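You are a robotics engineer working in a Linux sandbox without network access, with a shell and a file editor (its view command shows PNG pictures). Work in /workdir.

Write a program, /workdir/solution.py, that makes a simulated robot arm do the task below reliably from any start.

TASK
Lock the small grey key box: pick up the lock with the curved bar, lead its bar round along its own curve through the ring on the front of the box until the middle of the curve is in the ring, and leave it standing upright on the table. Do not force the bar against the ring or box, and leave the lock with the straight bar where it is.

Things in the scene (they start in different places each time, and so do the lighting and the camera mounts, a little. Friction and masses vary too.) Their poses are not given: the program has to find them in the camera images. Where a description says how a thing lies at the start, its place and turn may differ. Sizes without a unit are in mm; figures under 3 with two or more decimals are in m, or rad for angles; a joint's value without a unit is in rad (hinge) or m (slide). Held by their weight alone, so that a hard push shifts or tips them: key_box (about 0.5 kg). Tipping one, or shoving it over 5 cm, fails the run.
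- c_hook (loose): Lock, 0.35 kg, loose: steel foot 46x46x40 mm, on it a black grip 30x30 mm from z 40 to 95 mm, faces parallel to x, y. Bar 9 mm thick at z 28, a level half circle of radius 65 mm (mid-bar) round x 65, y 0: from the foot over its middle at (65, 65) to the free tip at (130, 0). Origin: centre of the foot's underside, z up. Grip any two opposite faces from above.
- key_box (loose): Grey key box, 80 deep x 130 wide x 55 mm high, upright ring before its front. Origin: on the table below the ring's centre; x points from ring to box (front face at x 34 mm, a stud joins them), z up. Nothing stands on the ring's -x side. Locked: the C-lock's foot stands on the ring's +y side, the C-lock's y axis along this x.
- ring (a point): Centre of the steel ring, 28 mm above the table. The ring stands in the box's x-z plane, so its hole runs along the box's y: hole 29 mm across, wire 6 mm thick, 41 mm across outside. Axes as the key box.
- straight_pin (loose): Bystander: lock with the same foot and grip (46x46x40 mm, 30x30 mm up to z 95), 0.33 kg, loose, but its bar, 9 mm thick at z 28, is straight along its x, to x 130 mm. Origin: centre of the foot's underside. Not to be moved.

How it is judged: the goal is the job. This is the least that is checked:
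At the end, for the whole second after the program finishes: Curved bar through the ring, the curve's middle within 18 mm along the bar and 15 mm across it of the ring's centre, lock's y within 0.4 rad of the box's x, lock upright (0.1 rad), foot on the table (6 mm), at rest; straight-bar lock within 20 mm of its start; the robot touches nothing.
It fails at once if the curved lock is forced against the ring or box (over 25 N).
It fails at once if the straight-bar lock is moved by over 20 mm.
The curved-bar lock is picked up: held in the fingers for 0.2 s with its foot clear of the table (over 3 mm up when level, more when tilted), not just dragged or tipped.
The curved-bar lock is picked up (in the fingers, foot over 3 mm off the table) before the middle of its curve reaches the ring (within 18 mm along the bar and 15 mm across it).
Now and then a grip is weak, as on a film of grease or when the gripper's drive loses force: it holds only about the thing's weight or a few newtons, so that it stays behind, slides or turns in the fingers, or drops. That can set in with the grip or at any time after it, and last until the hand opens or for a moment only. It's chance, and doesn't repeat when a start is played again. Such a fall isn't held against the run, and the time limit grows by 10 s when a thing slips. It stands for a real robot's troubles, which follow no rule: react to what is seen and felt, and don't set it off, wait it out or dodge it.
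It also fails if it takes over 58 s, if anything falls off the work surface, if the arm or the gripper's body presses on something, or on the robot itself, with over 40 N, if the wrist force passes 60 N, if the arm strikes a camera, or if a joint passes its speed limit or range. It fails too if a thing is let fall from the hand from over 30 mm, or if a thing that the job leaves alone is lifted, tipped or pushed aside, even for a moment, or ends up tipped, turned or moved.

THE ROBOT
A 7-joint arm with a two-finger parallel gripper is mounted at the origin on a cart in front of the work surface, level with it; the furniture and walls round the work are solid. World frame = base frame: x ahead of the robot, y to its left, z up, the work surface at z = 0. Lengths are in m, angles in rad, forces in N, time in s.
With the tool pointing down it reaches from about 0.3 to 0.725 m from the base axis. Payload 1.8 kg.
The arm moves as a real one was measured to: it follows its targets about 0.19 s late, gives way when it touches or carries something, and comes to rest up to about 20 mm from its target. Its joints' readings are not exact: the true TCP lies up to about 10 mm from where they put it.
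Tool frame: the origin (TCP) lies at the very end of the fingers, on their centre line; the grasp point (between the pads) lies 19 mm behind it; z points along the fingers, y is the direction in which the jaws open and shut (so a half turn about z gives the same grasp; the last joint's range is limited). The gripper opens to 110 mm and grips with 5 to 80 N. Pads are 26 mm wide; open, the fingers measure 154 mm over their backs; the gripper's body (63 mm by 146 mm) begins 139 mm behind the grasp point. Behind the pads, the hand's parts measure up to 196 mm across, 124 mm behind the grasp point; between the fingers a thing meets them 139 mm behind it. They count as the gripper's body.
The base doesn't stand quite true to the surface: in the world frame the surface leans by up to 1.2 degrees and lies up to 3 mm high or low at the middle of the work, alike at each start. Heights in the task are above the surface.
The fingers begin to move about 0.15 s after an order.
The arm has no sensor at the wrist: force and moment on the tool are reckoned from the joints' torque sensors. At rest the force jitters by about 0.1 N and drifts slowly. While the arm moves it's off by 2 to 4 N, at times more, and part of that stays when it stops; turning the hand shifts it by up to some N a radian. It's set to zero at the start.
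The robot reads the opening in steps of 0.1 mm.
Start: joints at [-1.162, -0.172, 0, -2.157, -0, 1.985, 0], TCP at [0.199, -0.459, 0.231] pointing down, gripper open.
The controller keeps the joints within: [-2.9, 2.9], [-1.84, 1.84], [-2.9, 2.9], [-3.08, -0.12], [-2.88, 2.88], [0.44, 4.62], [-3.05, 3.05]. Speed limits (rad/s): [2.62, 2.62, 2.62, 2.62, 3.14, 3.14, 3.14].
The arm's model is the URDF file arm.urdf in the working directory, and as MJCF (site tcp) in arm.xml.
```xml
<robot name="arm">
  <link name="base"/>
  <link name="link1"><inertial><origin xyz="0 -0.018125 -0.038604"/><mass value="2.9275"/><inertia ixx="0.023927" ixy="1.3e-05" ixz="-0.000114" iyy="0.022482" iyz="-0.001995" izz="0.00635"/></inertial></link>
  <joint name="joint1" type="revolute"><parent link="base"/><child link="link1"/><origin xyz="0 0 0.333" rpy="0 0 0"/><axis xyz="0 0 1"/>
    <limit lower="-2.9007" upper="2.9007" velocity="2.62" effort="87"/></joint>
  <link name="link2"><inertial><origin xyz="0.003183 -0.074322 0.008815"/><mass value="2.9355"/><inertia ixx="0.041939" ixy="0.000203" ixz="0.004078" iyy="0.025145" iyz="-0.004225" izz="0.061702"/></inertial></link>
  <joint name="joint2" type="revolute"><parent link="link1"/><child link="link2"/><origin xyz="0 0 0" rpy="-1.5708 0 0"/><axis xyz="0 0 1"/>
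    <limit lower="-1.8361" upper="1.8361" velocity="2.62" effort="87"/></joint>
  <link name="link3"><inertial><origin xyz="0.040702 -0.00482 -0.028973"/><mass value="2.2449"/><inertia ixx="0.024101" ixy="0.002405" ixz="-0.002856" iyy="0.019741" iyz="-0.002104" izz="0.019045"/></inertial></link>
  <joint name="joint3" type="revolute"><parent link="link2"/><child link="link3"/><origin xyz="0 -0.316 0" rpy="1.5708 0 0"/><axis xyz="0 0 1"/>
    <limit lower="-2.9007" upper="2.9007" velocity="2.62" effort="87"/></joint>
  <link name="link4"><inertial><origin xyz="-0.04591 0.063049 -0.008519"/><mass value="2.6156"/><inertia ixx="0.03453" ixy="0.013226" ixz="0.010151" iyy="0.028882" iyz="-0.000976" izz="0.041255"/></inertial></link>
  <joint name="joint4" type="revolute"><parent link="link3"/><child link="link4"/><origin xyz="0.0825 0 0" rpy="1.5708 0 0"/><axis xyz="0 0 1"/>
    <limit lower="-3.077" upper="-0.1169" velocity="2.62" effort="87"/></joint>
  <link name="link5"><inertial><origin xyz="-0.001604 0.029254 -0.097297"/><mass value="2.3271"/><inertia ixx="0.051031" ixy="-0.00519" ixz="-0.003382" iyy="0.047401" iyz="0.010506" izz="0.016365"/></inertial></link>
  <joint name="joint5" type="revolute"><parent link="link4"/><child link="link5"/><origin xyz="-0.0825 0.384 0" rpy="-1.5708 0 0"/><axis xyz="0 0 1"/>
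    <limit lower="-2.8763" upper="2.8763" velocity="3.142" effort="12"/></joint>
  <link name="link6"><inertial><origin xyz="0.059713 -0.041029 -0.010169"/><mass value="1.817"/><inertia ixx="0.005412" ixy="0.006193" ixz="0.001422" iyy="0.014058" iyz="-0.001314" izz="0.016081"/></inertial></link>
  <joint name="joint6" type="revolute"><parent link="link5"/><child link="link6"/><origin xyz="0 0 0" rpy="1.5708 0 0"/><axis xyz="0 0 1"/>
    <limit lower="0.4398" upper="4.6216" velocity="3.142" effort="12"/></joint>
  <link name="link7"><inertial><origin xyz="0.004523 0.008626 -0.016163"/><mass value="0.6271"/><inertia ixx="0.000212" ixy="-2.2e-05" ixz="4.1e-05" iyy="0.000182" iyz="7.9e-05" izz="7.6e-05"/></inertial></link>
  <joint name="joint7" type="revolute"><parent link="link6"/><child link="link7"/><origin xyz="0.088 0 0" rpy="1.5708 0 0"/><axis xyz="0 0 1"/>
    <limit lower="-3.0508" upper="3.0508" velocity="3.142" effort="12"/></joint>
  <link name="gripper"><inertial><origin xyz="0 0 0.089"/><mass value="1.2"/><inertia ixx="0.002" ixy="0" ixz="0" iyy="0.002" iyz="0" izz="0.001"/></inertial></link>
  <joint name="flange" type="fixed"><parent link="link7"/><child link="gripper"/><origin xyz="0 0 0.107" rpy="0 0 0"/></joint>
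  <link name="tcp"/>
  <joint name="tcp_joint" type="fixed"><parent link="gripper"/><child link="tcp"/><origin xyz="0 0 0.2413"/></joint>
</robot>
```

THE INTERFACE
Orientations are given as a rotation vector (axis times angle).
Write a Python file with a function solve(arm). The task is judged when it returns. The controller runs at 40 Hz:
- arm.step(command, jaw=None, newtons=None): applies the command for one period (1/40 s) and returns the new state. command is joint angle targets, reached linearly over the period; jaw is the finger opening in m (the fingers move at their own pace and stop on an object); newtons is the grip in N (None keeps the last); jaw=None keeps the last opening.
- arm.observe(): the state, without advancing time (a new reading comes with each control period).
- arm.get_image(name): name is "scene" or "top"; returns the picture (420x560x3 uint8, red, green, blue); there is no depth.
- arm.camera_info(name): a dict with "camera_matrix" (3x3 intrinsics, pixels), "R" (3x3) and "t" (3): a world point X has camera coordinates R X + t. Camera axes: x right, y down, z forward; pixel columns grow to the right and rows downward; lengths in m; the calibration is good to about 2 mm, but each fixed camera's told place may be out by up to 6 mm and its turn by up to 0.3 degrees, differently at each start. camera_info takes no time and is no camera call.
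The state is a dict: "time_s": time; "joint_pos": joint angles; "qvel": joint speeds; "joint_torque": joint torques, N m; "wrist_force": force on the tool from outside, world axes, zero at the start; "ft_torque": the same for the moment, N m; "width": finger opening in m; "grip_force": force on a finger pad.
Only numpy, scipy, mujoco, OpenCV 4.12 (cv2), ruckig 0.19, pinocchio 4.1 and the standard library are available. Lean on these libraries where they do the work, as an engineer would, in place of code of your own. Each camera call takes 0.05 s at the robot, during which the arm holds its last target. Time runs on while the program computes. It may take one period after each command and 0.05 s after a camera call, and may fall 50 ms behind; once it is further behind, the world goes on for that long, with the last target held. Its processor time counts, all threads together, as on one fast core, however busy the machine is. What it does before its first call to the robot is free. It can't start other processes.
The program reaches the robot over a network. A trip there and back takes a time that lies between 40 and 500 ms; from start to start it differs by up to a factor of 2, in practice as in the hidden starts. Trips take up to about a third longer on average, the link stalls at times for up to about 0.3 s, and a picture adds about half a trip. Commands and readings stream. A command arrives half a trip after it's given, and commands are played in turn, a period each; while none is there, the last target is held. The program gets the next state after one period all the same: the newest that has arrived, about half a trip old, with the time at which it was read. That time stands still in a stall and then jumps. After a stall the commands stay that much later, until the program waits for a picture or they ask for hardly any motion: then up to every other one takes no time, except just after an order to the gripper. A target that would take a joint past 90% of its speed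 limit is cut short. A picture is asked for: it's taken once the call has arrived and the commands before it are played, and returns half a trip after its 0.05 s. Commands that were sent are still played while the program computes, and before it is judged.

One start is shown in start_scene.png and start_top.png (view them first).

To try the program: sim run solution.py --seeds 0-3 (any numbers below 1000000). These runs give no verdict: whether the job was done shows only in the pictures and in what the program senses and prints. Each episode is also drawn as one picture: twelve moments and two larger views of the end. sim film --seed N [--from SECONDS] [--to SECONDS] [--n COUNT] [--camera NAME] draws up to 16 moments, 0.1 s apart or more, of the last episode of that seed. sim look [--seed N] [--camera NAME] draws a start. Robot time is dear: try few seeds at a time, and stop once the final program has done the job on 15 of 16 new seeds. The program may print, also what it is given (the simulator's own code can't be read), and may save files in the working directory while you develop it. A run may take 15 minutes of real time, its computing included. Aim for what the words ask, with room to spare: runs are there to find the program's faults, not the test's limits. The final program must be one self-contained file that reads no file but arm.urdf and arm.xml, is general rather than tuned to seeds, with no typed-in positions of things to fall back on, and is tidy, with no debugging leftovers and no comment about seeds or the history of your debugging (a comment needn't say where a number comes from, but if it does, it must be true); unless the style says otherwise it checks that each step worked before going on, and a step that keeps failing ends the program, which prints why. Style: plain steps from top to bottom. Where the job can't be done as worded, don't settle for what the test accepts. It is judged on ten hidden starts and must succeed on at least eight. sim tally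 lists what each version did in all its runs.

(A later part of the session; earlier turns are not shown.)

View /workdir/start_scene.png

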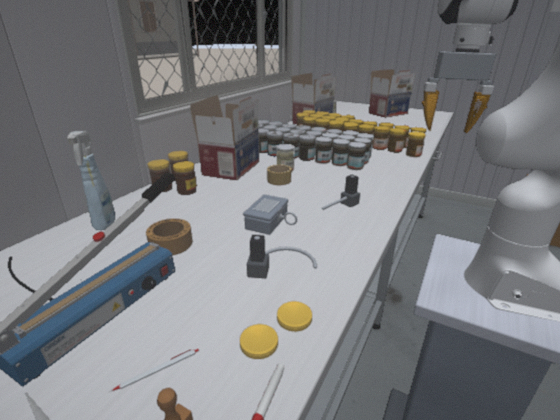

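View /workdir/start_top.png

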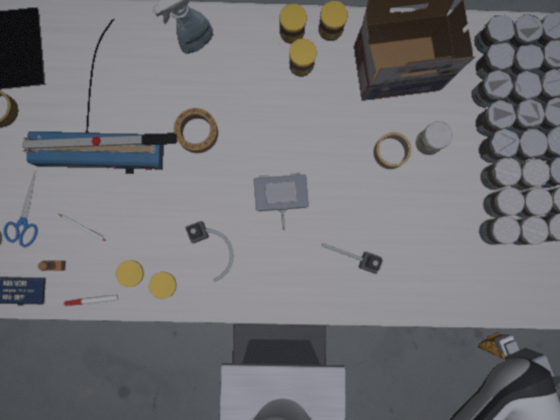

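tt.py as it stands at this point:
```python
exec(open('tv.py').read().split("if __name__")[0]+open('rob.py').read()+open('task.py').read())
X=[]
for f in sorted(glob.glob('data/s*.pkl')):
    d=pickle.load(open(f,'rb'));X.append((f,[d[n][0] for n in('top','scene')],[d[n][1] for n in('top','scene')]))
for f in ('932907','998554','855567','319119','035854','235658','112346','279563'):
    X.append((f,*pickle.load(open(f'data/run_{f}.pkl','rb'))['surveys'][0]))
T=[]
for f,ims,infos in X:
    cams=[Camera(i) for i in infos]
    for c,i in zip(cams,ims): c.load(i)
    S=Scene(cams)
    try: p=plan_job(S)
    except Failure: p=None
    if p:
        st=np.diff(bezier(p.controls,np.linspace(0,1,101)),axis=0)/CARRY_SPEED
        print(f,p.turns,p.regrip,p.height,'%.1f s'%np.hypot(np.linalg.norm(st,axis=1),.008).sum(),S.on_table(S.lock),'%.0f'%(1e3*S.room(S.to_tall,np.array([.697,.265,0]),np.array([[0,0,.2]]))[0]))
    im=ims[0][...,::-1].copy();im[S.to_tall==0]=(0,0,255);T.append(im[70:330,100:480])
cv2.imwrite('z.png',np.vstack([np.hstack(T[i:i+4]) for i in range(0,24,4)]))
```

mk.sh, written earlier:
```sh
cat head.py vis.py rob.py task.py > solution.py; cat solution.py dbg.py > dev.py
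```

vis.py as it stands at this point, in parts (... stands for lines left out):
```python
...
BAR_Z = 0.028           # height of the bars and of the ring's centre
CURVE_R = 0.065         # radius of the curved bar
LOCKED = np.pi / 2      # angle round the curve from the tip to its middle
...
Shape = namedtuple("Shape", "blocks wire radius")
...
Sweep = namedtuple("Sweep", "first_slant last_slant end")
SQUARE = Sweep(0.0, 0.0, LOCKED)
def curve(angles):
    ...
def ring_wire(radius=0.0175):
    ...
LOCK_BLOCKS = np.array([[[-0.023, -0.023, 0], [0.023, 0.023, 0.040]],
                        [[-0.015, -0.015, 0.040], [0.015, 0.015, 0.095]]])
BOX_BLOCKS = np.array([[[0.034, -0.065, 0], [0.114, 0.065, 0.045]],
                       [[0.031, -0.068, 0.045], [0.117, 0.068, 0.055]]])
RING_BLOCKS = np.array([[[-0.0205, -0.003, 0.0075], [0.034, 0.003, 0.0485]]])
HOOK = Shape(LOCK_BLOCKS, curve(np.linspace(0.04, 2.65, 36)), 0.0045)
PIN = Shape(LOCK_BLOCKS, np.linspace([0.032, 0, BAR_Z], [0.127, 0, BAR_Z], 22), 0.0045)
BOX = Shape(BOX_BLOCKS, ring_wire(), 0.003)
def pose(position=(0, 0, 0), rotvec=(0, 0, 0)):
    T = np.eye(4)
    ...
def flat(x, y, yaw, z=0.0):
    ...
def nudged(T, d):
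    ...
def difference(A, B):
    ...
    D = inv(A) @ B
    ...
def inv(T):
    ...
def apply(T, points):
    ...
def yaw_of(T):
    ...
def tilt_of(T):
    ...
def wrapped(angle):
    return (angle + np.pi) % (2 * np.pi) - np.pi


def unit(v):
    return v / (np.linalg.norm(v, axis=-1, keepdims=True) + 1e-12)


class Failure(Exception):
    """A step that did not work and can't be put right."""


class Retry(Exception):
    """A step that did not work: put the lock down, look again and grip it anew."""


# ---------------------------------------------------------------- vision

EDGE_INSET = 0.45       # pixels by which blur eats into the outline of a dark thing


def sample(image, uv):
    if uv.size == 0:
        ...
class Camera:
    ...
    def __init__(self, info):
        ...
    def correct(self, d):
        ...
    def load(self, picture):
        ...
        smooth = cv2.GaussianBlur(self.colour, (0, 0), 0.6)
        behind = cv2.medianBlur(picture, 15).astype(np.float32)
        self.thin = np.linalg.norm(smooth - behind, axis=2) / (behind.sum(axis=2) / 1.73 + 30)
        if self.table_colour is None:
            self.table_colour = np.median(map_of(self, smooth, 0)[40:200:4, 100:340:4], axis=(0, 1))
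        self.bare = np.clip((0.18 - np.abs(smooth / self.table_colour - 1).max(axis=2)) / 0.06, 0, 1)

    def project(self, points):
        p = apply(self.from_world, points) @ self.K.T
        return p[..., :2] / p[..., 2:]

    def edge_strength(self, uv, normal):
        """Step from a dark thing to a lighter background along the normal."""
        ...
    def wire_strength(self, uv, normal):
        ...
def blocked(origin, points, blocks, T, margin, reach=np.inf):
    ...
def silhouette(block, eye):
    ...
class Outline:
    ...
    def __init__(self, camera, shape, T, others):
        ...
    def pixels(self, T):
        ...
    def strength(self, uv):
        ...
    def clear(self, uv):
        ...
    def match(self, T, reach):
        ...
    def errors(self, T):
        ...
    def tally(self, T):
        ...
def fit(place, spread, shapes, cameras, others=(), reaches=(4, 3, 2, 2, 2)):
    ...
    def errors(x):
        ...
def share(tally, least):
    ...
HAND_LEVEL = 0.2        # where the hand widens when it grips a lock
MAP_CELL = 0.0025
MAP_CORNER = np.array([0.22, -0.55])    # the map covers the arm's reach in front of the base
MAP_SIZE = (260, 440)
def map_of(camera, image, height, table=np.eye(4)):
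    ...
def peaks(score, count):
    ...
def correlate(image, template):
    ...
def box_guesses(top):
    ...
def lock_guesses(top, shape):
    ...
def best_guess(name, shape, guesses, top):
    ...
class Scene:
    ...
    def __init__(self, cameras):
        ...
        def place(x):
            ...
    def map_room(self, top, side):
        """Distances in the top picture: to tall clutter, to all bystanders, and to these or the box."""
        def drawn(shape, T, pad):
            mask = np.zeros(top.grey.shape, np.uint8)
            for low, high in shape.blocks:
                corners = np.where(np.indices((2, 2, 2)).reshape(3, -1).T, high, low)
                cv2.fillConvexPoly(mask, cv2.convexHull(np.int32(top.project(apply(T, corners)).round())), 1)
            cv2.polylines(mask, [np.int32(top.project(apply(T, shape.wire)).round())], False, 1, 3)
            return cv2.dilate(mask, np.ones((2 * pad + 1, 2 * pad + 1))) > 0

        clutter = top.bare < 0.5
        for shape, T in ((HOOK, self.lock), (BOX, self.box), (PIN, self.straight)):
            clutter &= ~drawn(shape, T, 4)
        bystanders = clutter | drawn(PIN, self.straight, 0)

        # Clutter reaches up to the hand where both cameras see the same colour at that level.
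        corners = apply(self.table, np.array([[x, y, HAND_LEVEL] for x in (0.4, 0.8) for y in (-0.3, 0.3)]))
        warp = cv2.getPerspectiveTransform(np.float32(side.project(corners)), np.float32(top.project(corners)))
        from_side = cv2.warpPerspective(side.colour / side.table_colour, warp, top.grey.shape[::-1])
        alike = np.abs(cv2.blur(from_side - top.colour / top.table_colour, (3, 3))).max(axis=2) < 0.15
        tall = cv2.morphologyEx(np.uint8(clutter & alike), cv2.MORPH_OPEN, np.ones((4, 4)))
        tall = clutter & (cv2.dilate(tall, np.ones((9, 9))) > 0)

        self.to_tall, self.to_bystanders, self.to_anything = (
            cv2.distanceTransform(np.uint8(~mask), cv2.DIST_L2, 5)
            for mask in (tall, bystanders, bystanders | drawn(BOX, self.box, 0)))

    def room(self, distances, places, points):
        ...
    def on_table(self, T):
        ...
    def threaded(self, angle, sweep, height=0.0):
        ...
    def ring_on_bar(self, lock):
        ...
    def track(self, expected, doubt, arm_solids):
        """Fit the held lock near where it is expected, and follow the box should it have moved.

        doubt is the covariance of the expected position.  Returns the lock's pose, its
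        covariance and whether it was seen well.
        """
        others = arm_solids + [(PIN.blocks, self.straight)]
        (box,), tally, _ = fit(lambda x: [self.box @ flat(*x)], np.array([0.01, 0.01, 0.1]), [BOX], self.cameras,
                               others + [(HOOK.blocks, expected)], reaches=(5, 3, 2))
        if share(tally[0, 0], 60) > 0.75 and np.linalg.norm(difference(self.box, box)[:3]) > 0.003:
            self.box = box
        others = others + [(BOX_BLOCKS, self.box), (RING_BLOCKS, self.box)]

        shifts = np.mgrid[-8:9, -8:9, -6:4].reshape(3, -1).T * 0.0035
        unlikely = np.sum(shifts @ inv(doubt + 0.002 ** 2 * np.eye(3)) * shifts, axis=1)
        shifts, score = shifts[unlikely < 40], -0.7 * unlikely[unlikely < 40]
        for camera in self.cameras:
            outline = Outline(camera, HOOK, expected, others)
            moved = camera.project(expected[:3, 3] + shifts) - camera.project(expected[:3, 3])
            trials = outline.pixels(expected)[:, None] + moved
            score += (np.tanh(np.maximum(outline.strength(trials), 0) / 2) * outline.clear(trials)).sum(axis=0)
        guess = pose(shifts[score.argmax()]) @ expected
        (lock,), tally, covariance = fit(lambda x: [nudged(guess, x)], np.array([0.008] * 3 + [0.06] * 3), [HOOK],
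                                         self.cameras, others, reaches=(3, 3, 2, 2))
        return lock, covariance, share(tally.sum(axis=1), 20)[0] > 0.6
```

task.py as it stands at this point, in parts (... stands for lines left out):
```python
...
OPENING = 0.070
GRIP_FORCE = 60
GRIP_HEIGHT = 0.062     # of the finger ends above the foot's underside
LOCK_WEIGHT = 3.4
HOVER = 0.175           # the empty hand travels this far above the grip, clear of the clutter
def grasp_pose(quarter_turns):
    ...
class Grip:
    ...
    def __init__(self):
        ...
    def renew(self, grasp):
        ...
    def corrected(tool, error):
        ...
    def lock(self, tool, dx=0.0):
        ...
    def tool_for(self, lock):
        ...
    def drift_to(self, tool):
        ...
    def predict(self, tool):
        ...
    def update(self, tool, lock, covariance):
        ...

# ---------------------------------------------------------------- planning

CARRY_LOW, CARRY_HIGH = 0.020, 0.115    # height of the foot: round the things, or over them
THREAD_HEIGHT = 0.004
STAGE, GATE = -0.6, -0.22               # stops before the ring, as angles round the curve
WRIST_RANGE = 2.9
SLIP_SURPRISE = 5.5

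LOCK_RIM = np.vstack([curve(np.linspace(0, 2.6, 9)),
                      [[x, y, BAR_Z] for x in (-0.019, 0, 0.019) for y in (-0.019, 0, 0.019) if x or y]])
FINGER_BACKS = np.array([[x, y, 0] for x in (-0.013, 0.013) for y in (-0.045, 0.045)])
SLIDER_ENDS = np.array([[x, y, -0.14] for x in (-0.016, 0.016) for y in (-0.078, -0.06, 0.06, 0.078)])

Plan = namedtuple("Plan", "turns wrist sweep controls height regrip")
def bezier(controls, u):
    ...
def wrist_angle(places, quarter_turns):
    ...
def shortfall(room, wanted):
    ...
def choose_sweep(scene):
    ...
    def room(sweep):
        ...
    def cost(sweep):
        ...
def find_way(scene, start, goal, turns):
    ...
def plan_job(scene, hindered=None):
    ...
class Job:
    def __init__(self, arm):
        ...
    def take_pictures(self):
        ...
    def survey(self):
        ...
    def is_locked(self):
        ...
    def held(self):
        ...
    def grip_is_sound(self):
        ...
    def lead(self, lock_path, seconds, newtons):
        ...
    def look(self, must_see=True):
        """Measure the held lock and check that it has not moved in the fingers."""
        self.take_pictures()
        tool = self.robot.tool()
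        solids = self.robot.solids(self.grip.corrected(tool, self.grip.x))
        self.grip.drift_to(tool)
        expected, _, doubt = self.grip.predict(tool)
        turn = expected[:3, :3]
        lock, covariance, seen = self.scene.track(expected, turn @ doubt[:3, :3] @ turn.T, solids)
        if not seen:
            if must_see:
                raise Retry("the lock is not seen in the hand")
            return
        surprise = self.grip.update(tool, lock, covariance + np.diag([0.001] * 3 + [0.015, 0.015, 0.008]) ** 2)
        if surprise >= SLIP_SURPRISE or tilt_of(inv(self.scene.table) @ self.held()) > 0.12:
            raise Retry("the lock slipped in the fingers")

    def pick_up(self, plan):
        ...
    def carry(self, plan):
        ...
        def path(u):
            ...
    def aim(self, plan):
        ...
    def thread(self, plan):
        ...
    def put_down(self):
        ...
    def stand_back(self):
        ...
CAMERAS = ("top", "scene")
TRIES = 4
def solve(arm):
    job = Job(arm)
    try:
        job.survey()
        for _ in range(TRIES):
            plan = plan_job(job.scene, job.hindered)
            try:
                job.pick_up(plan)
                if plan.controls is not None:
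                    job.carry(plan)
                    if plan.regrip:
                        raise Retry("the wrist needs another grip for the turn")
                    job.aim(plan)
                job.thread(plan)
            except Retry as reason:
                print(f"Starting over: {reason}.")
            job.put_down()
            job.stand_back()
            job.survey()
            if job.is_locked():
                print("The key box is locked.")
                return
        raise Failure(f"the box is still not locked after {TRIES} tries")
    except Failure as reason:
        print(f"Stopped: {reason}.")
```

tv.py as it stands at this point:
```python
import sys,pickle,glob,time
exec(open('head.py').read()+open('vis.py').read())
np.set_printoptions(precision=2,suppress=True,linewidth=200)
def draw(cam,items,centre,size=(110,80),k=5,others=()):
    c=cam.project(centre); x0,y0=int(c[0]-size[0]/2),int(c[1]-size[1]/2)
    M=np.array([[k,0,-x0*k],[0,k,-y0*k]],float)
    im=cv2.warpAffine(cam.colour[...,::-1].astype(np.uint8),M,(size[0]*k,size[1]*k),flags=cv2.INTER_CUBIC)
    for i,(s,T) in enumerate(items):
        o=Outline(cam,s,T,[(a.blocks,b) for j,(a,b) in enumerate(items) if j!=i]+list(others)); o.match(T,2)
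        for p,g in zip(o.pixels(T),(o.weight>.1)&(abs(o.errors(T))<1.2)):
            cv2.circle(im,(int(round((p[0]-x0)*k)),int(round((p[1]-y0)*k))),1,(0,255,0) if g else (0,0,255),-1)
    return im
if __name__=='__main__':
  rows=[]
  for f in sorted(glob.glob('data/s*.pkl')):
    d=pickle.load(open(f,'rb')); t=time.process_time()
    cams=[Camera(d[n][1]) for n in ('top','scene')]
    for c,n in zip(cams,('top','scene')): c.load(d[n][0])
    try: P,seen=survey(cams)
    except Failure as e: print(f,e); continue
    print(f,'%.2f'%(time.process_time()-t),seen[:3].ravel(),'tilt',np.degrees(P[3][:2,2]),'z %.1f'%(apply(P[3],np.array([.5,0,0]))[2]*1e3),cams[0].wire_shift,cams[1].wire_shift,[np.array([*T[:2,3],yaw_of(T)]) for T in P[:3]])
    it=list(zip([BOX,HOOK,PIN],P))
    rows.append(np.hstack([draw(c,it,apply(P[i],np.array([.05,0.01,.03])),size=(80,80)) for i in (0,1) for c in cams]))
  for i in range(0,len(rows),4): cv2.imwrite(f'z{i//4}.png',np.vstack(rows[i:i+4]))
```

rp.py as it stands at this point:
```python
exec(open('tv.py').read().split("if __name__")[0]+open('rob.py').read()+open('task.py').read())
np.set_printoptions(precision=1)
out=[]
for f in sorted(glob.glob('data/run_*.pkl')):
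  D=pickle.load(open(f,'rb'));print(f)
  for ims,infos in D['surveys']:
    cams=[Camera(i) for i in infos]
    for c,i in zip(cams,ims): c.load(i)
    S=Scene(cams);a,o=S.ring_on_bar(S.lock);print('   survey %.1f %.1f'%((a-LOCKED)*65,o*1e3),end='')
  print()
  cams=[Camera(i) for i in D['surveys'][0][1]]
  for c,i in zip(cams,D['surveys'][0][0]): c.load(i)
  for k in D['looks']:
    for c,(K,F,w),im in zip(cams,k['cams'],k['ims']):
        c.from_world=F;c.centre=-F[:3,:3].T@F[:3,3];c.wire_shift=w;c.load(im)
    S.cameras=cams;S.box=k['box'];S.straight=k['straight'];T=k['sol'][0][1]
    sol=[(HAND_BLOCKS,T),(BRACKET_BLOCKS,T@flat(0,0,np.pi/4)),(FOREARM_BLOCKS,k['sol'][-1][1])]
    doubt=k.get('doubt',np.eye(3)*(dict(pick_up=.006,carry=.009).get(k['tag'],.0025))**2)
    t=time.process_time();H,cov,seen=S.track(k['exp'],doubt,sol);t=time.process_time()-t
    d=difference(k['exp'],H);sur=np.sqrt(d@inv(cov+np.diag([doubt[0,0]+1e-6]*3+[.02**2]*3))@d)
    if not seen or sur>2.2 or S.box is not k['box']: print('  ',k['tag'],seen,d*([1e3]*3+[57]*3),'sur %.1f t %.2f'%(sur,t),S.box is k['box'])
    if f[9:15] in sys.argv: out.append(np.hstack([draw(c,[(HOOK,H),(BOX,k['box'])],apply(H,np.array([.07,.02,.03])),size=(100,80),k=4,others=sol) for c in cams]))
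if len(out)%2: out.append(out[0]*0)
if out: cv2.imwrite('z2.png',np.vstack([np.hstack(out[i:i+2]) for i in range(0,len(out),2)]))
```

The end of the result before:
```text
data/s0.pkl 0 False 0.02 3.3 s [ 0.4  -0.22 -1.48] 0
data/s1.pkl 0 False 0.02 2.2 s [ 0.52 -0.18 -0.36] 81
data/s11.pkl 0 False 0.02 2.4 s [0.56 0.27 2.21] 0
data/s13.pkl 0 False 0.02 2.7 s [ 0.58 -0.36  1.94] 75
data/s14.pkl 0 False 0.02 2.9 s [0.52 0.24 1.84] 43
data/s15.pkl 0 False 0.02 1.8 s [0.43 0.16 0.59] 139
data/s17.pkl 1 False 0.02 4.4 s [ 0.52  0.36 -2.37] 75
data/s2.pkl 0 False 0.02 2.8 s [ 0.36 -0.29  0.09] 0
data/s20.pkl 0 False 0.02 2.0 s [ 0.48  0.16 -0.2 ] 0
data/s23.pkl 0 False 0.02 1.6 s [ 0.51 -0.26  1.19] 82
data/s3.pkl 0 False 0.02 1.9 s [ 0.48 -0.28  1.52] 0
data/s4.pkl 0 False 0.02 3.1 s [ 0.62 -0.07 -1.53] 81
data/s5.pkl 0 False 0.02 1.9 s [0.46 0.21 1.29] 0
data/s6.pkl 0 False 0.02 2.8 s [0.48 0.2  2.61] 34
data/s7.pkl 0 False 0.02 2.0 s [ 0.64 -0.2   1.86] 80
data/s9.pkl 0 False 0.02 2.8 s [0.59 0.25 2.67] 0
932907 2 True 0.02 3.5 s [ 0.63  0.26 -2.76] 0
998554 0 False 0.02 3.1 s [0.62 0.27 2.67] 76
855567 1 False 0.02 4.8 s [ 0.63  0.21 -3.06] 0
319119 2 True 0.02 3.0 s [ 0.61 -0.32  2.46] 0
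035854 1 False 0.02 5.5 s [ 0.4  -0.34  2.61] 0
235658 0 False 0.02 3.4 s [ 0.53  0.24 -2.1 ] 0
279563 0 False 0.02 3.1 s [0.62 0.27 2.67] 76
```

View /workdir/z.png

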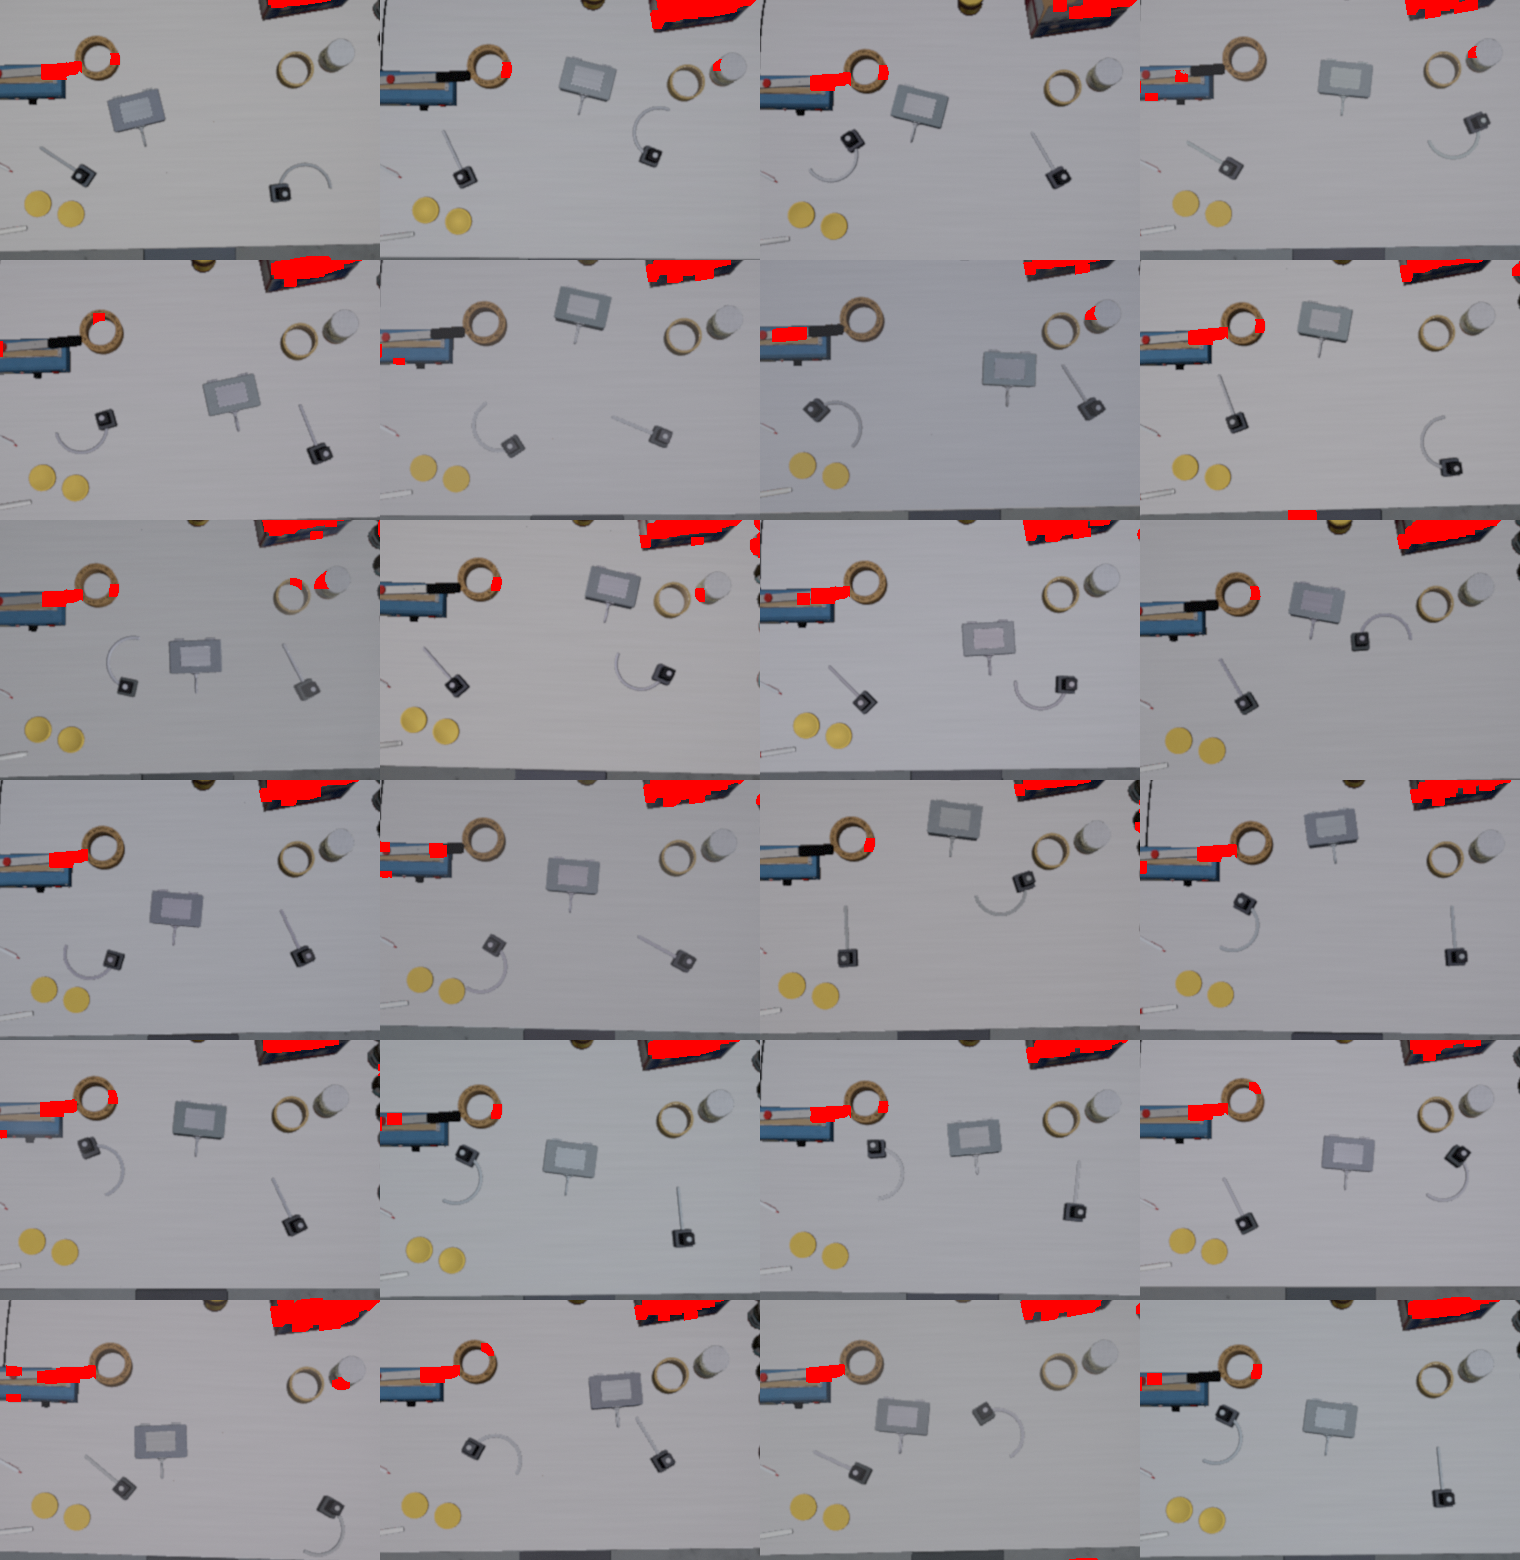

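```bash
cd /workdir; python - <<'E'
def sub(s,a,b):
    assert a in s,a
    return s.replace(a,b)
s=open('vis.py').read()
s=sub(s,"side.colour / side.table_colour, warp","side.levelled(), warp")
s=sub(s,"from_side - top.colour / top.table_colour, (3, 3))).max(axis=2) < 0.15","from_side - top.levelled(), (3, 3))).max(axis=2) < 0.22")
s=sub(s,"    def project(self","""    def levelled(self):
        \"\"\"The picture scaled so that its darkest parts are 0 and the table is 1.\"\"\"
        black = float(np.percentile(self.grey[::3, ::3], 0.5))
        return (self.colour - black) / (self.table_colour - black)

    def project(self""")
s=sub(s,"cv2.MORPH_OPEN, np.ones((4, 4))","cv2.MORPH_OPEN, np.ones((5, 5))").replace("np.ones((9, 9))) > 0)","np.ones((11, 11))) > 0)")
open('vis.py','w').write(s)
E
OMP_NUM_THREADS=1 python tt.py
```

View /workdir/z.png

```text
data/s0.pkl 0 False 0.02 3.3 s [ 0.4  -0.22 -1.48] 0
data/s1.pkl 0 False 0.02 2.2 s [ 0.52 -0.18 -0.36] 0
data/s11.pkl 0 False 0.02 2.4 s [0.56 0.27 2.21] 0
data/s13.pkl 0 False 0.02 2.7 s [ 0.58 -0.36  1.94] 0
data/s14.pkl 0 False 0.02 2.9 s [0.52 0.24 1.84] 9
data/s15.pkl 0 False 0.02 1.8 s [0.43 0.16 0.59] 0
data/s17.pkl 1 False 0.02 4.4 s [ 0.52  0.36 -2.37] 0
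data/s2.pkl 0 False 0.02 2.8 s [ 0.36 -0.29  0.09] 0
data/s20.pkl 0 False 0.02 2.0 s [ 0.48  0.16 -0.2 ] 0
data/s23.pkl 0 False 0.02 1.6 s [ 0.51 -0.26  1.19] 0
data/s3.pkl 0 False 0.02 1.9 s [ 0.48 -0.28  1.52] 0
data/s4.pkl 0 False 0.02 3.1 s [ 0.62 -0.07 -1.53] 79
data/s5.pkl 0 False 0.02 1.9 s [0.46 0.21 1.29] 0
data/s6.pkl 0 False 0.02 2.8 s [0.48 0.2  2.61] 0
data/s7.pkl 0 False 0.02 2.0 s [ 0.64 -0.2   1.86] 0
data/s9.pkl 0 False 0.02 2.8 s [0.59 0.25 2.67] 0
932907 2 True 0.02 3.5 s [ 0.63  0.26 -2.76] 0
998554 0 False 0.02 3.9 s [0.62 0.27 2.67] 0
855567 1 False 0.02 4.9 s [ 0.63  0.21 -3.06] 0
319119 2 True 0.02 3.0 s [ 0.61 -0.32  2.46] 0
035854 1 False 0.02 5.5 s [ 0.4  -0.34  2.61] 0
235658 0 False 0.02 3.4 s [ 0.53  0.24 -2.1 ] 0
279563 0 False 0.02 3.9 s [0.62 0.27 2.67] 0
```

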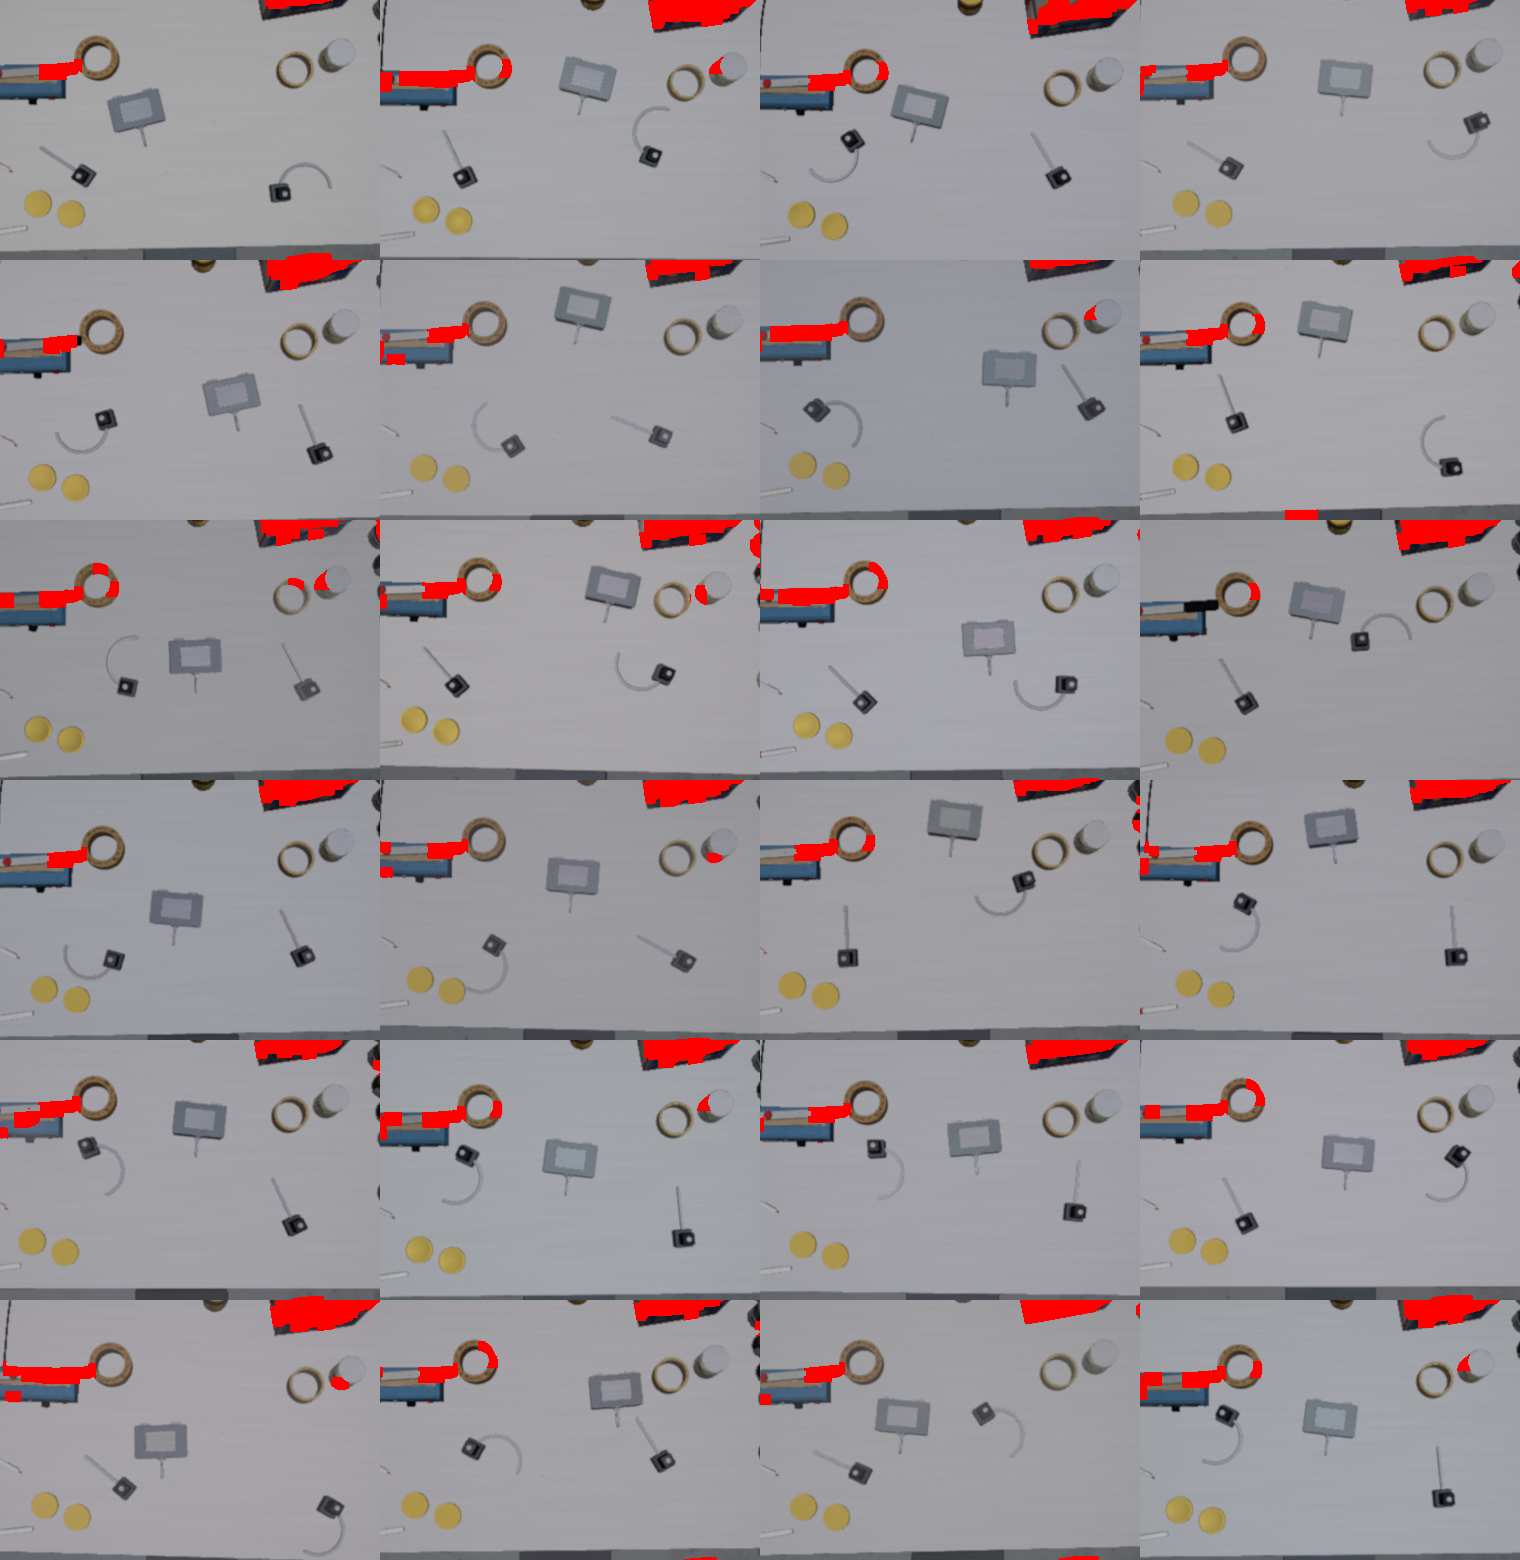

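```bash
cd /workdir; python - <<'E'
def sub(s,a,b):
    assert a in s,a
    return s.replace(a,b)
s=open('vis.py').read()
s=sub(s,"max(axis=2) < 0.22","max(axis=2) < 0.27")
s=sub(s,"""        shifts = np.mgrid[-8:9, -8:9, -6:4].reshape(3, -1).T * 0.0035
        unlikely = np.sum(shifts @ inv(doubt + 0.002 ** 2 * np.eye(3)) * shifts, axis=1)
        shifts, score = shifts[unlikely < 40], -0.7 * unlikely[unlikely < 40]
""","""        # Search the shifts that the doubt allows, and any way down, which a slip would add.
        shifts = np.mgrid[-8:9, -8:9, -8:4].reshape(3, -1).T * 0.0035
        weight = inv(doubt + 0.002 ** 2 * np.eye(3))
        level = np.maximum(shifts, (-1, -1, 0))
        unlikely = np.minimum(np.sum(shifts @ weight * shifts, axis=1), np.sum(level @ weight * level, axis=1) + 8)
        shifts, score = shifts[unlikely < 40], -0.7 * unlikely[unlikely < 40]
""")
a=s.index("class Failure");b=s.index("# ---------------------------------------------------------------- vision")
s=s[:a]+'''class Failure(Exception):
    """A step that did not work."""


'''+s[b:]
open('vis.py','w').write(s)
s=open('task.py').read()
s=s.replace("except Retry as","except Failure as").replace("Retry(","Failure(")
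s=sub(s,"""        if surprise >= SLIP_SURPRISE or tilt_of(inv(self.scene.table) @ self.held()) > 0.12:
""","""        sunk = expected[2, 3] - self.held()[2, 3]
        if surprise >= SLIP_SURPRISE or sunk > 0.008 or tilt_of(inv(self.scene.table) @ self.held()) > 0.12:
""")
open('task.py','w').write(s)
E
cat > rs.py <<'E'
exec(open('tv.py').read().split("if __name__")[0]+open('rob.py').read()+open('task.py').read())
from collections import defaultdict,Counter
R=defaultdict(Counter)
for f in sorted(glob.glob('data/run_*.pkl')):
  D=pickle.load(open(f,'rb'))
  cams=[Camera(i) for i in D['surveys'][0][1]]
  for c,i in zip(cams,D['surveys'][0][0]): c.load(i)
  S=Scene(cams)
  for k in D['looks']:
    for c,(K,F,w),im in zip(cams,k['cams'],k['ims']):
        c.from_world=F;c.centre=-F[:3,:3].T@F[:3,3];c.wire_shift=w;c.load(im)
    S.straight=k['straight'];T=k['sol'][0][1]
    doubt=k.get('doubt',np.diag(dict(pick_up=[.006,.006,.002],carry=[.009,.009,.006]).get(k['tag'],[.002]*3))**2)
    for name,M in dict(none=np.eye(4),sunk20=pose((0,0,.02)),sunk12=pose((0,0,.012)),side12=pose((.012,0,0)),tilt=pose((0,0,.075))@pose(rotvec=(0,-.2,0))@pose((0,0,-.075))).items():
        if name.startswith('sunk') and k['tag'] in('aim','thread'): continue
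        S.box=k['box'];E=k['exp']@M;U=E@inv(k['exp'])@T
        sol=[(HAND_BLOCKS,T),(BRACKET_BLOCKS,T@flat(0,0,np.pi/4)),(FOREARM_BLOCKS,k['sol'][-1][1])]
        H,cov,seen=S.track(E,doubt,sol);P=np.diag([0]*3+[.015**2]*3);P[:3,:3]=E[:3,:3].T@doubt@E[:3,:3]
        d=difference(E,H);W=inv(P+cov+np.diag([.001]*3+[.015,.015,.008])**2);sur=np.sqrt(d@W@d);sunk=-(P@W@d)[2]
        r='unseen' if not seen else 'slip' if sur>5.5 or sunk>.008 else 'ok'
        R[name,k['tag']][r]+=1
        if name=='none' and (r!='ok' or sur>3.2): print(f,k['tag'],r,sur,d*1e3)
for k in sorted(R): print(k,dict(R[k]))
E
OMP_NUM_THREADS=1 python rs.py
```

```text
('none', 'aim') {'ok': 13}
('none', 'carry') {'ok': 15}
('none', 'pick_up') {'ok': 16}
('none', 'thread') {'ok': 52}
('side12', 'aim') {'slip': 10, 'ok': 3}
('side12', 'carry') {'ok': 14, 'slip': 1}
('side12', 'pick_up') {'ok': 16}
('side12', 'thread') {'ok': 31, 'slip': 21}
('sunk12', 'carry') {'slip': 9, 'ok': 6}
('sunk12', 'pick_up') {'slip': 9, 'ok': 7}
('sunk20', 'carry') {'slip': 15}
('sunk20', 'pick_up') {'slip': 16}
('tilt', 'aim') {'slip': 13}
('tilt', 'carry') {'slip': 14, 'ok': 1}
('tilt', 'pick_up') {'slip': 14, 'ok': 2}
('tilt', 'thread') {'slip': 29, 'ok': 23}
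```

```bash
cd /workdir; sed -i 's/SLIP_SURPRISE = 5.5/SLIP_SURPRISE = 4.5/' task.py; sh mk.sh; sim run dev.py --seeds 172,300-305 > out.txt || sim run dev.py --seeds 172,300,301,302,303,304,305 > out.txt; cat > show.sh <<'E'
awk '/ sur /{ if ($4+0>2.6) print; next} /drawn/{next} {print}' out.txt | sed 's/(forces smoothed.*limit)//' | grep -v printed:
E
sh show.sh
```

```text
seed 172: ran (51.39 s, 2.25 s of it while the program computed)
  peaks : {'wrist_N': 5.86, 'joint_speed': 0.62}
    0.4 survey box [624.6 -24.1  -5.5] lock [ 625.9  256.3 -158. ] pin [ 426.8 -280.3   25.2] along -10.3 off 197.6
      plan 2 0.0 0.02 sweep -0.00 0.00 1.57 True
    Starting over: the wrist needs another grip for the turn.
      put down from 22.7 to 0.4 Fz max 6.2
    20.4 survey box [623.2 -23.   -5.4] lock [501.3 -48.3  29.1] pin [ 425.8 -279.4   25.4] along -141.4 off 0.4
      plan 0 -0.6 0.02 sweep -0.00 0.00 1.57 False
      put down from 4.0 to 1.1 Fz max 6.0
    49.6 survey box [624.2 -23.9  -5.4] lock [566.   46.5 -96.8] pin [ 426.5 -280.2   25.2] along 2.0 off 1.1
    The key box is locked.
    data/run_777430.pkl 2/7 7/14 4/10 2/7 7/14 3/10 1/9 2/8 1/8 2/8 1/8
seed 300: ran (33.51 s, 1.38 s of it while the program computed)
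  peaks : {'wrist_N': 4.77, 'joint_speed': 0.61}
    0.5 survey box [588.7  74.3  -7.1] lock [ 527.7 -284.1 -141.8] pin [497.5 239.   27.6] along -265.4 off 349.1
      plan 0 1.98 0.02 sweep -0.00 0.00 1.57 False
      put down from 2.9 to 0.4 Fz max 3.8
    31.8 survey box [588.9  73.4  -7.3] lock [534.5 146.  -97.2] pin [498.2 237.3  27.6] along -0.1 off 1.9
    The key box is locked.
    data/run_225597.pkl 2/7 7/14 2/10 1/9 2/8 1/8 2/8 2/8
seed 301: ran (31.22 s, 1.33 s of it while the program computed)
  peaks : {'wrist_N': 4.45, 'joint_speed': 0.62}
    0.4 survey box [510.7 -66.9  12. ] lock [ 574.3 -196.6  -98.4] pin [483.8 269.6  46.7] along -279.1 off 136.4
      plan 0 1.39 0.02 sweep -0.00 0.00 1.57 False
      put down from 3.5 to 0.0 Fz max 8.6
    29.5 survey box [509.9 -65.9  12. ] lock [431.3 -15.7 -79.1] pin [482.9 270.6  46.7] along 0.7 off 2.7
    The key box is locked.
    data/run_406228.pkl 3/7 7/14 5/10 2/9 2/8 2/8 2/8 3/8
seed 302: ran (31.83 s, 1.46 s of it while the program computed)
  peaks : {'wrist_N': 5.01, 'joint_speed': 0.49}
    0.4 survey box [583.1 -40.9   1.5] lock [527.2 218.5  98.2] pin [ 478.6 -220.7   48.2] along -302.7 off 265.3
      plan 0 -1.32 0.02 sweep -0.00 0.00 1.57 False
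      put down from 4.0 to 1.5 Fz max 5.8
    30.1 survey box [584.3 -41.8   1.6] lock [518.6  20.9 -88.5] pin [ 478.9 -221.6   47.4] along 0.7 off 1.0
    The key box is locked.
    data/run_995875.pkl 2/7 8/14 3/10 2/9 2/8 2/8 1/8 1/8
seed 303: ran (31.84 s, 1.82 s of it while the program computed)
  peaks : {'wrist_N': 4.12, 'joint_speed': 0.65}
    0.3 survey box [ 511.8 -135.6   -6.5] lock [ 444.5 -266.1 -156.1] pin [461.  236.    5.9] along -275.5 off 136.5
      plan 0 2.19 0.02 sweep -0.00 0.00 1.57 False
      put down from 3.8 to 1.3 Fz max 6.3
    30.2 survey box [ 512.3 -137.    -6.5] lock [456.3 -67.  -96.9] pin [461.6 234.3   5.6] along 2.2 off 1.1
    The key box is locked.
    data/run_147430.pkl 2/7 7/14 8/10 3/9 3/8 2/8 1/8 1/8
seed 304: ran (31.75 s, 1.68 s of it while the program computed)
  peaks : {'wrist_N': 3.41, 'joint_speed': 0.62}
    0.4 survey box [606.9 -22.1   3.7] lock [ 591.3  223.6 -179.5] pin [ 444.1 -325.5   20.2] along 20.1 off 193.1
      plan 0 -2.79 0.02 sweep -0.00 0.00 1.57 False
      put down from 4.1 to 0.5 Fz max 4.4
    30.1 survey box [606.8 -22.1   3.8] lock [539.2  38.1 -87.6] pin [ 443.7 -325.6   20.2] along 2.0 off 0.1
    The key box is locked.
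    data/run_907237.pkl 3/7 5/14 4/10 1/9 3/8 2/8 3/8 3/8
seed 305: ran (30.79 s, 1.7 s of it while the program computed)
  peaks : {'wrist_N': 4.6, 'joint_speed': 0.61}
    0.4 survey box [658.3  -8.6   1.4] lock [ 438.2 -120.8  -87.7] pin [453.5 264.1  19.3] along 41.8 off 215.5
      plan 0 1.26 0.02 sweep -0.00 0.00 1.57 False
      put down from 3.7 to 1.0 Fz max 5.9
    29.1 survey box [658.9  -9.5   1.2] lock [594.3  52.9 -90. ] pin [454.2 262.7  19.3] along 2.6 off 0.5
    The key box is locked.
    data/run_197480.pkl 1/7 9/14 3/10 3/9 2/8 3/8 2/8 1/8
7 run
```

```bash
cd /workdir; sed -i 's/self.lead(path, times\[-1\], 10)/self.lead(path, times[-1], 14)/' task.py; sh mk.sh
cat > inj.py <<'E'

class Loose:
    def __init__(s,arm): s.a=arm;s.n=0;s.on=False;s.done=False;s.keep=None
    def __getattr__(s,k): return getattr(s.a,k)
    def mask(s,st):
        if s.keep and s.on: st=dict(st,**s.keep)
        return st
    def observe(s): return s.mask(s.a.observe())
    def step(s,c,jaw=None,newtons=None):
        if J['tag']==TAG and not s.done:
            s.n+=1
            if s.n==AT:
                st=s.a.observe();s.keep=dict(width=st['width'],grip_force=st['grip_force']);s.on=True;jaw=.032;print('INJECT',now())
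            if s.n==AT+LEN: jaw=0.0
            if s.n==AT+LEN+25: s.on=False;s.done=True
        elif s.on and jaw is not None: s.on=False;s.done=True
        return s.mask(s.a.step(c,jaw,newtons))
_s2=solve
def solve(arm): _s2(Loose(arm))
E
(cat dev.py; echo "TAG,AT,LEN='carry',45,999"; cat inj.py) > i1.py; (cat dev.py; echo "TAG,AT,LEN='thread',80,999"; cat inj.py) > i2.py
sim run i1.py --seeds 306; sim run i2.py --seeds 307
```

```text
seed 306: ran (48.06 s, 2.14 s of it while the program computed)
  peaks (forces smoothed over 0.04 s; joint_speed as a share of its limit): {'wrist_N': 4.07, 'joint_speed': 0.63}
  printed:
    0.4 survey box [ 498.2 -105.3   10.5] lock [ 465.3 -218.3 -133.1] pin [511.2 287.7  47.6] along -286.6 off 113.1
      plan 3 -2.83 0.02 sweep -0.00 0.00 1.57 False
    7.5 pick_up sur 0.0 inn [ 0.2  0.1 -0.   0.1 -0.  -0. ] e [-0.  -0.1  0. ] g [-0. -0.  0.] z 0.0 ang -2.84 off 113.0 F [-0.1 -4.9  0.8] w 28.1
    9.3 pick_up sur 1.6 inn [ 4.   1.8 -1.3 -0.3  0.  -2.8] e [-2.  -2.3 -0.2] g [-0.2 -0.1  0.2] z 18.5 ang -2.84 off 118.0 F [-1.3 -3.9 -3.1] w 28.1
    INJECT 10.5
    13.7 carry   sur 6.8 inn [  1.1  -0.5 -20.5   0.3   0.1   4. ] e [-2.  -2.3 -0.2] g [-0.2 -0.1  0.2] z 20.7 ang -0.59 off 20.6 F [-0.5  0.3  0.6] w 28.1
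    Starting over: the lock slipped in the fingers.
      put down from 20.7 to -9.4 Fz max 2.0
    20.1 survey box [ 497.7 -104.2   10.4] lock [ 388.4 -163.9   49.6] pin [510.7 288.5  47.4] along -148.6 off 2.9
      plan 0 -1.27 0.02 sweep -0.00 0.00 1.57 False
    26.2 pick_up sur 0.1 inn [-0.3  0.4 -0.3  0.   0.  -0.1] e [-2.1 -2.2 -0.3] g [-0.3 -0.   0.2] z 0.0 ang -0.71 off 2.7 F [-2.2 -2.2  1.8] w 27.9
    28.1 pick_up sur 1.7 inn [ 1.1  4.6  0.4 -0.  -0.2 -2.2] e [-4.5  0.3 -0.3] g [-0.1 -0.1  0.2] z 19.0 ang -0.72 off 19.7 F [-2.6 -3.1 -4.5] w 27.9
    30.1 carry   sur 1.1 inn [ 0.3  1.   0.5 -0.1 -0.  -1.5] e [-4.6  0.5 -0.2] g [-0.1 -0.1  0.2] z 19.6 ang -0.58 off 19.7 F [-3.  -1.4 -4.4] w 27.9
    31.9 aim     sur 0.5 inn [-0.3 -0.5  0.2  0.  -0.   0.6] e [-4.7  0.5 -0. ] g [-0.2 -0.1  0.2] z 4.4 ang -0.23 off 4.4 F [-2.8 -1.9 -3.3] w 27.9
    33.9 thread  sur 1.2 inn [-0.7 -1.9 -0.7  0.3  0.7  1.3] e [-5.6 -0.1 -0.1] g [0.2 0.1 0.2] z 4.2 ang 0.22 off 3.9 F [-2.4 -1.8 -3.4] w 27.9
    36.5 thread  sur 1.0 inn [-1.2  0.2  0.6 -0.4  1.3  0.1] e [-5.5  0.3  0.1] g [-0.   0.2  0.2] z 4.3 ang 0.66 off 3.8 F [-1.1 -1.1 -3.3] w 27.9
    38.5 thread  sur 1.3 inn [-0.6 -0.4  0.4 -1.6  0.6 -0.7] e [-5.5  0.6  0.2] g [-0.1  0.2  0.1] z 4.0 ang 1.12 off 3.4 F [-1.  -1.1 -3.8] w 27.9
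    40.5 thread  sur 0.6 inn [0.  0.3 0.  0.7 1.2 0.3] e [-5.5  0.4  0.4] g [0.  0.2 0.1] z 3.8 ang 1.56 off 3.7 F [ 1.4 -0.3 -3.8] w 27.9
      put down from 3.8 to 1.4 Fz max 7.4
    46.3 survey box [ 497.  -103.7   10.5] lock [423.7 -51.5 -80. ] pin [509.9 289.2  47.2] along 0.9 off 1.9
    The key box is locked.
    data/run_659596.pkl 2/7 6/14 6/14 2/7 7/14 2/14 2/9 1/8 2/8 1/8 3/8
seed 306 drawn, picture: /workdir/pics/film_39_306.png
1 run
seed 307: ran (51.44 s, 2.18 s of it while the program computed)
  peaks (forces smoothed over 0.04 s; joint_speed as a share of its limit): {'wrist_N': 3.74, 'joint_speed': 0.64}
  printed:
    0.4 survey box [520.9  75.6  11.5] lock [ 528.2 -191.3 -178.4] pin [444.3 254.9  45.5] along -219.8 off 209.9
      plan 0 2.77 0.02 sweep -0.00 0.00 1.57 False
    7.6 pick_up sur 0.1 inn [ 0.  -0.6 -0.  -0.   0.  -0.1] e [-0.   0.2 -0. ] g [0. 0. 0.] z 0.0 ang -1.81 off 210.3 F [ 0.6 -3.5  1.8] w 28.0
    9.6 pick_up sur 1.1 inn [-2.4  1.4 -2.7 -0.3  0.5  0.6] e [ 0.3  1.5 -0.5] g [-0.3  0.   0.6] z 18.6 ang -1.81 off 210.2 F [-0.6 -2.7 -3.8] w 28.0
    15.1 carry   sur 1.9 inn [-6.8  6.4  3.3 -0.5  0.8 -2.5] e [-5.3  2.6  1.7] g [-3.8 -0.1  0.4] z 21.8 ang -0.57 off 22.1 F [-2.8 -2.7 -3.6] w 28.0
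    16.9 aim     sur 1.3 inn [-0.5 -1.6 -0.1  0.5  0.4  1.6] e [-5.4  1.9  1.9] g [-3.5  0.   0.4] z 3.9 ang -0.23 off 3.4 F [-3.2 -3.  -4.2] w 28.0
    INJECT 18.95
    19.7 thread  sur 4.3 inn [-2.7 -3.4 -7.7  0.1 -0.3  0.8] e [-8.1  0.9 -2.7] g [-3.2  0.7  0.2] z 2.2 ang 0.23 off 2.9 F [-3.6 -1.4 -2.6] w 28.0
    22.1 thread  sur 4.1 inn [-2.3  0.7 -3.7 -0.6 -0.3  3.1] e [-7.5  2.8 -4.6] g [-5.1  1.2  0.4] z 2.0 ang 0.60 off 1.8 F [-1.4 -1.3  0.5] w 28.0
    24.8 thread  sur 7.7 inn [-1.6  0.6 -2.7 -1.5 -0.5  5.8] e [-7.5  2.8 -4.6] g [-5.1  1.2  0.4] z 3.6 ang 1.11 off 3.6 F [-3.5 -0.9 -2.1] w 28.0
    Starting over: the lock slipped in the fingers.
      put down from 3.6 to -5.0 Fz max 1.3
    31.5 survey box [520.6  75.2  11.6] lock [417.6 116.5 -47.1] pin [444.1 254.5  45.3] along -41.8 off 6.0
      plan 0 1.09 0.004 sweep -0.00 0.00 1.57 False
    37.9 pick_up sur 0.1 inn [ 0.4 -0.3 -0.1  0.  -0.1 -0.1] e [-7.5  2.7 -4.7] g [0.3 0.  0. ] z 0.0 ang 0.92 off 6.2 F [-1.  -0.3  1.8] w 27.9
    39.5 pick_up sur 0.9 inn [ 1.  -0.4  0.1 -1.1 -1.4 -0.4] e [-7.5  2.7 -4.6] g [0.6 0.  0. ] z 3.2 ang 0.94 off 6.5 F [-2.5 -0.7 -3.6] w 27.9
    41.4 thread  sur 1.0 inn [-1.   1.2 -0.2  1.1  1.5  0.2] e [-6.9  2.6 -4.7] g [-0.1 -0.   0. ] z 3.7 ang 1.26 off 3.8 F [-1.7  0.4 -2.6] w 27.9
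    43.5 thread  sur 0.9 inn [-0.6  1.3  0.8  0.8 -0.2  0.1] e [-6.   2.2 -4.4] g [-1.  -0.  -0.1] z 4.2 ang 1.57 off 4.5 F [-1.9 -0.5 -3.6] w 27.9
      put down from 4.1 to 0.9 Fz max 6.2
    49.8 survey box [520.4  75.4  11.6] lock [444.4 126.8 -78.8] pin [444.  254.7  45.1] along -0.2 off 0.5
    The key box is locked.
    data/run_093638.pkl 2/7 7/14 4/14 2/9 2/8 4/8 3/8 2/7 6/14 2/8 2/8
seed 307 drawn, picture: /workdir/pics/film_40_307.png
1 run
```

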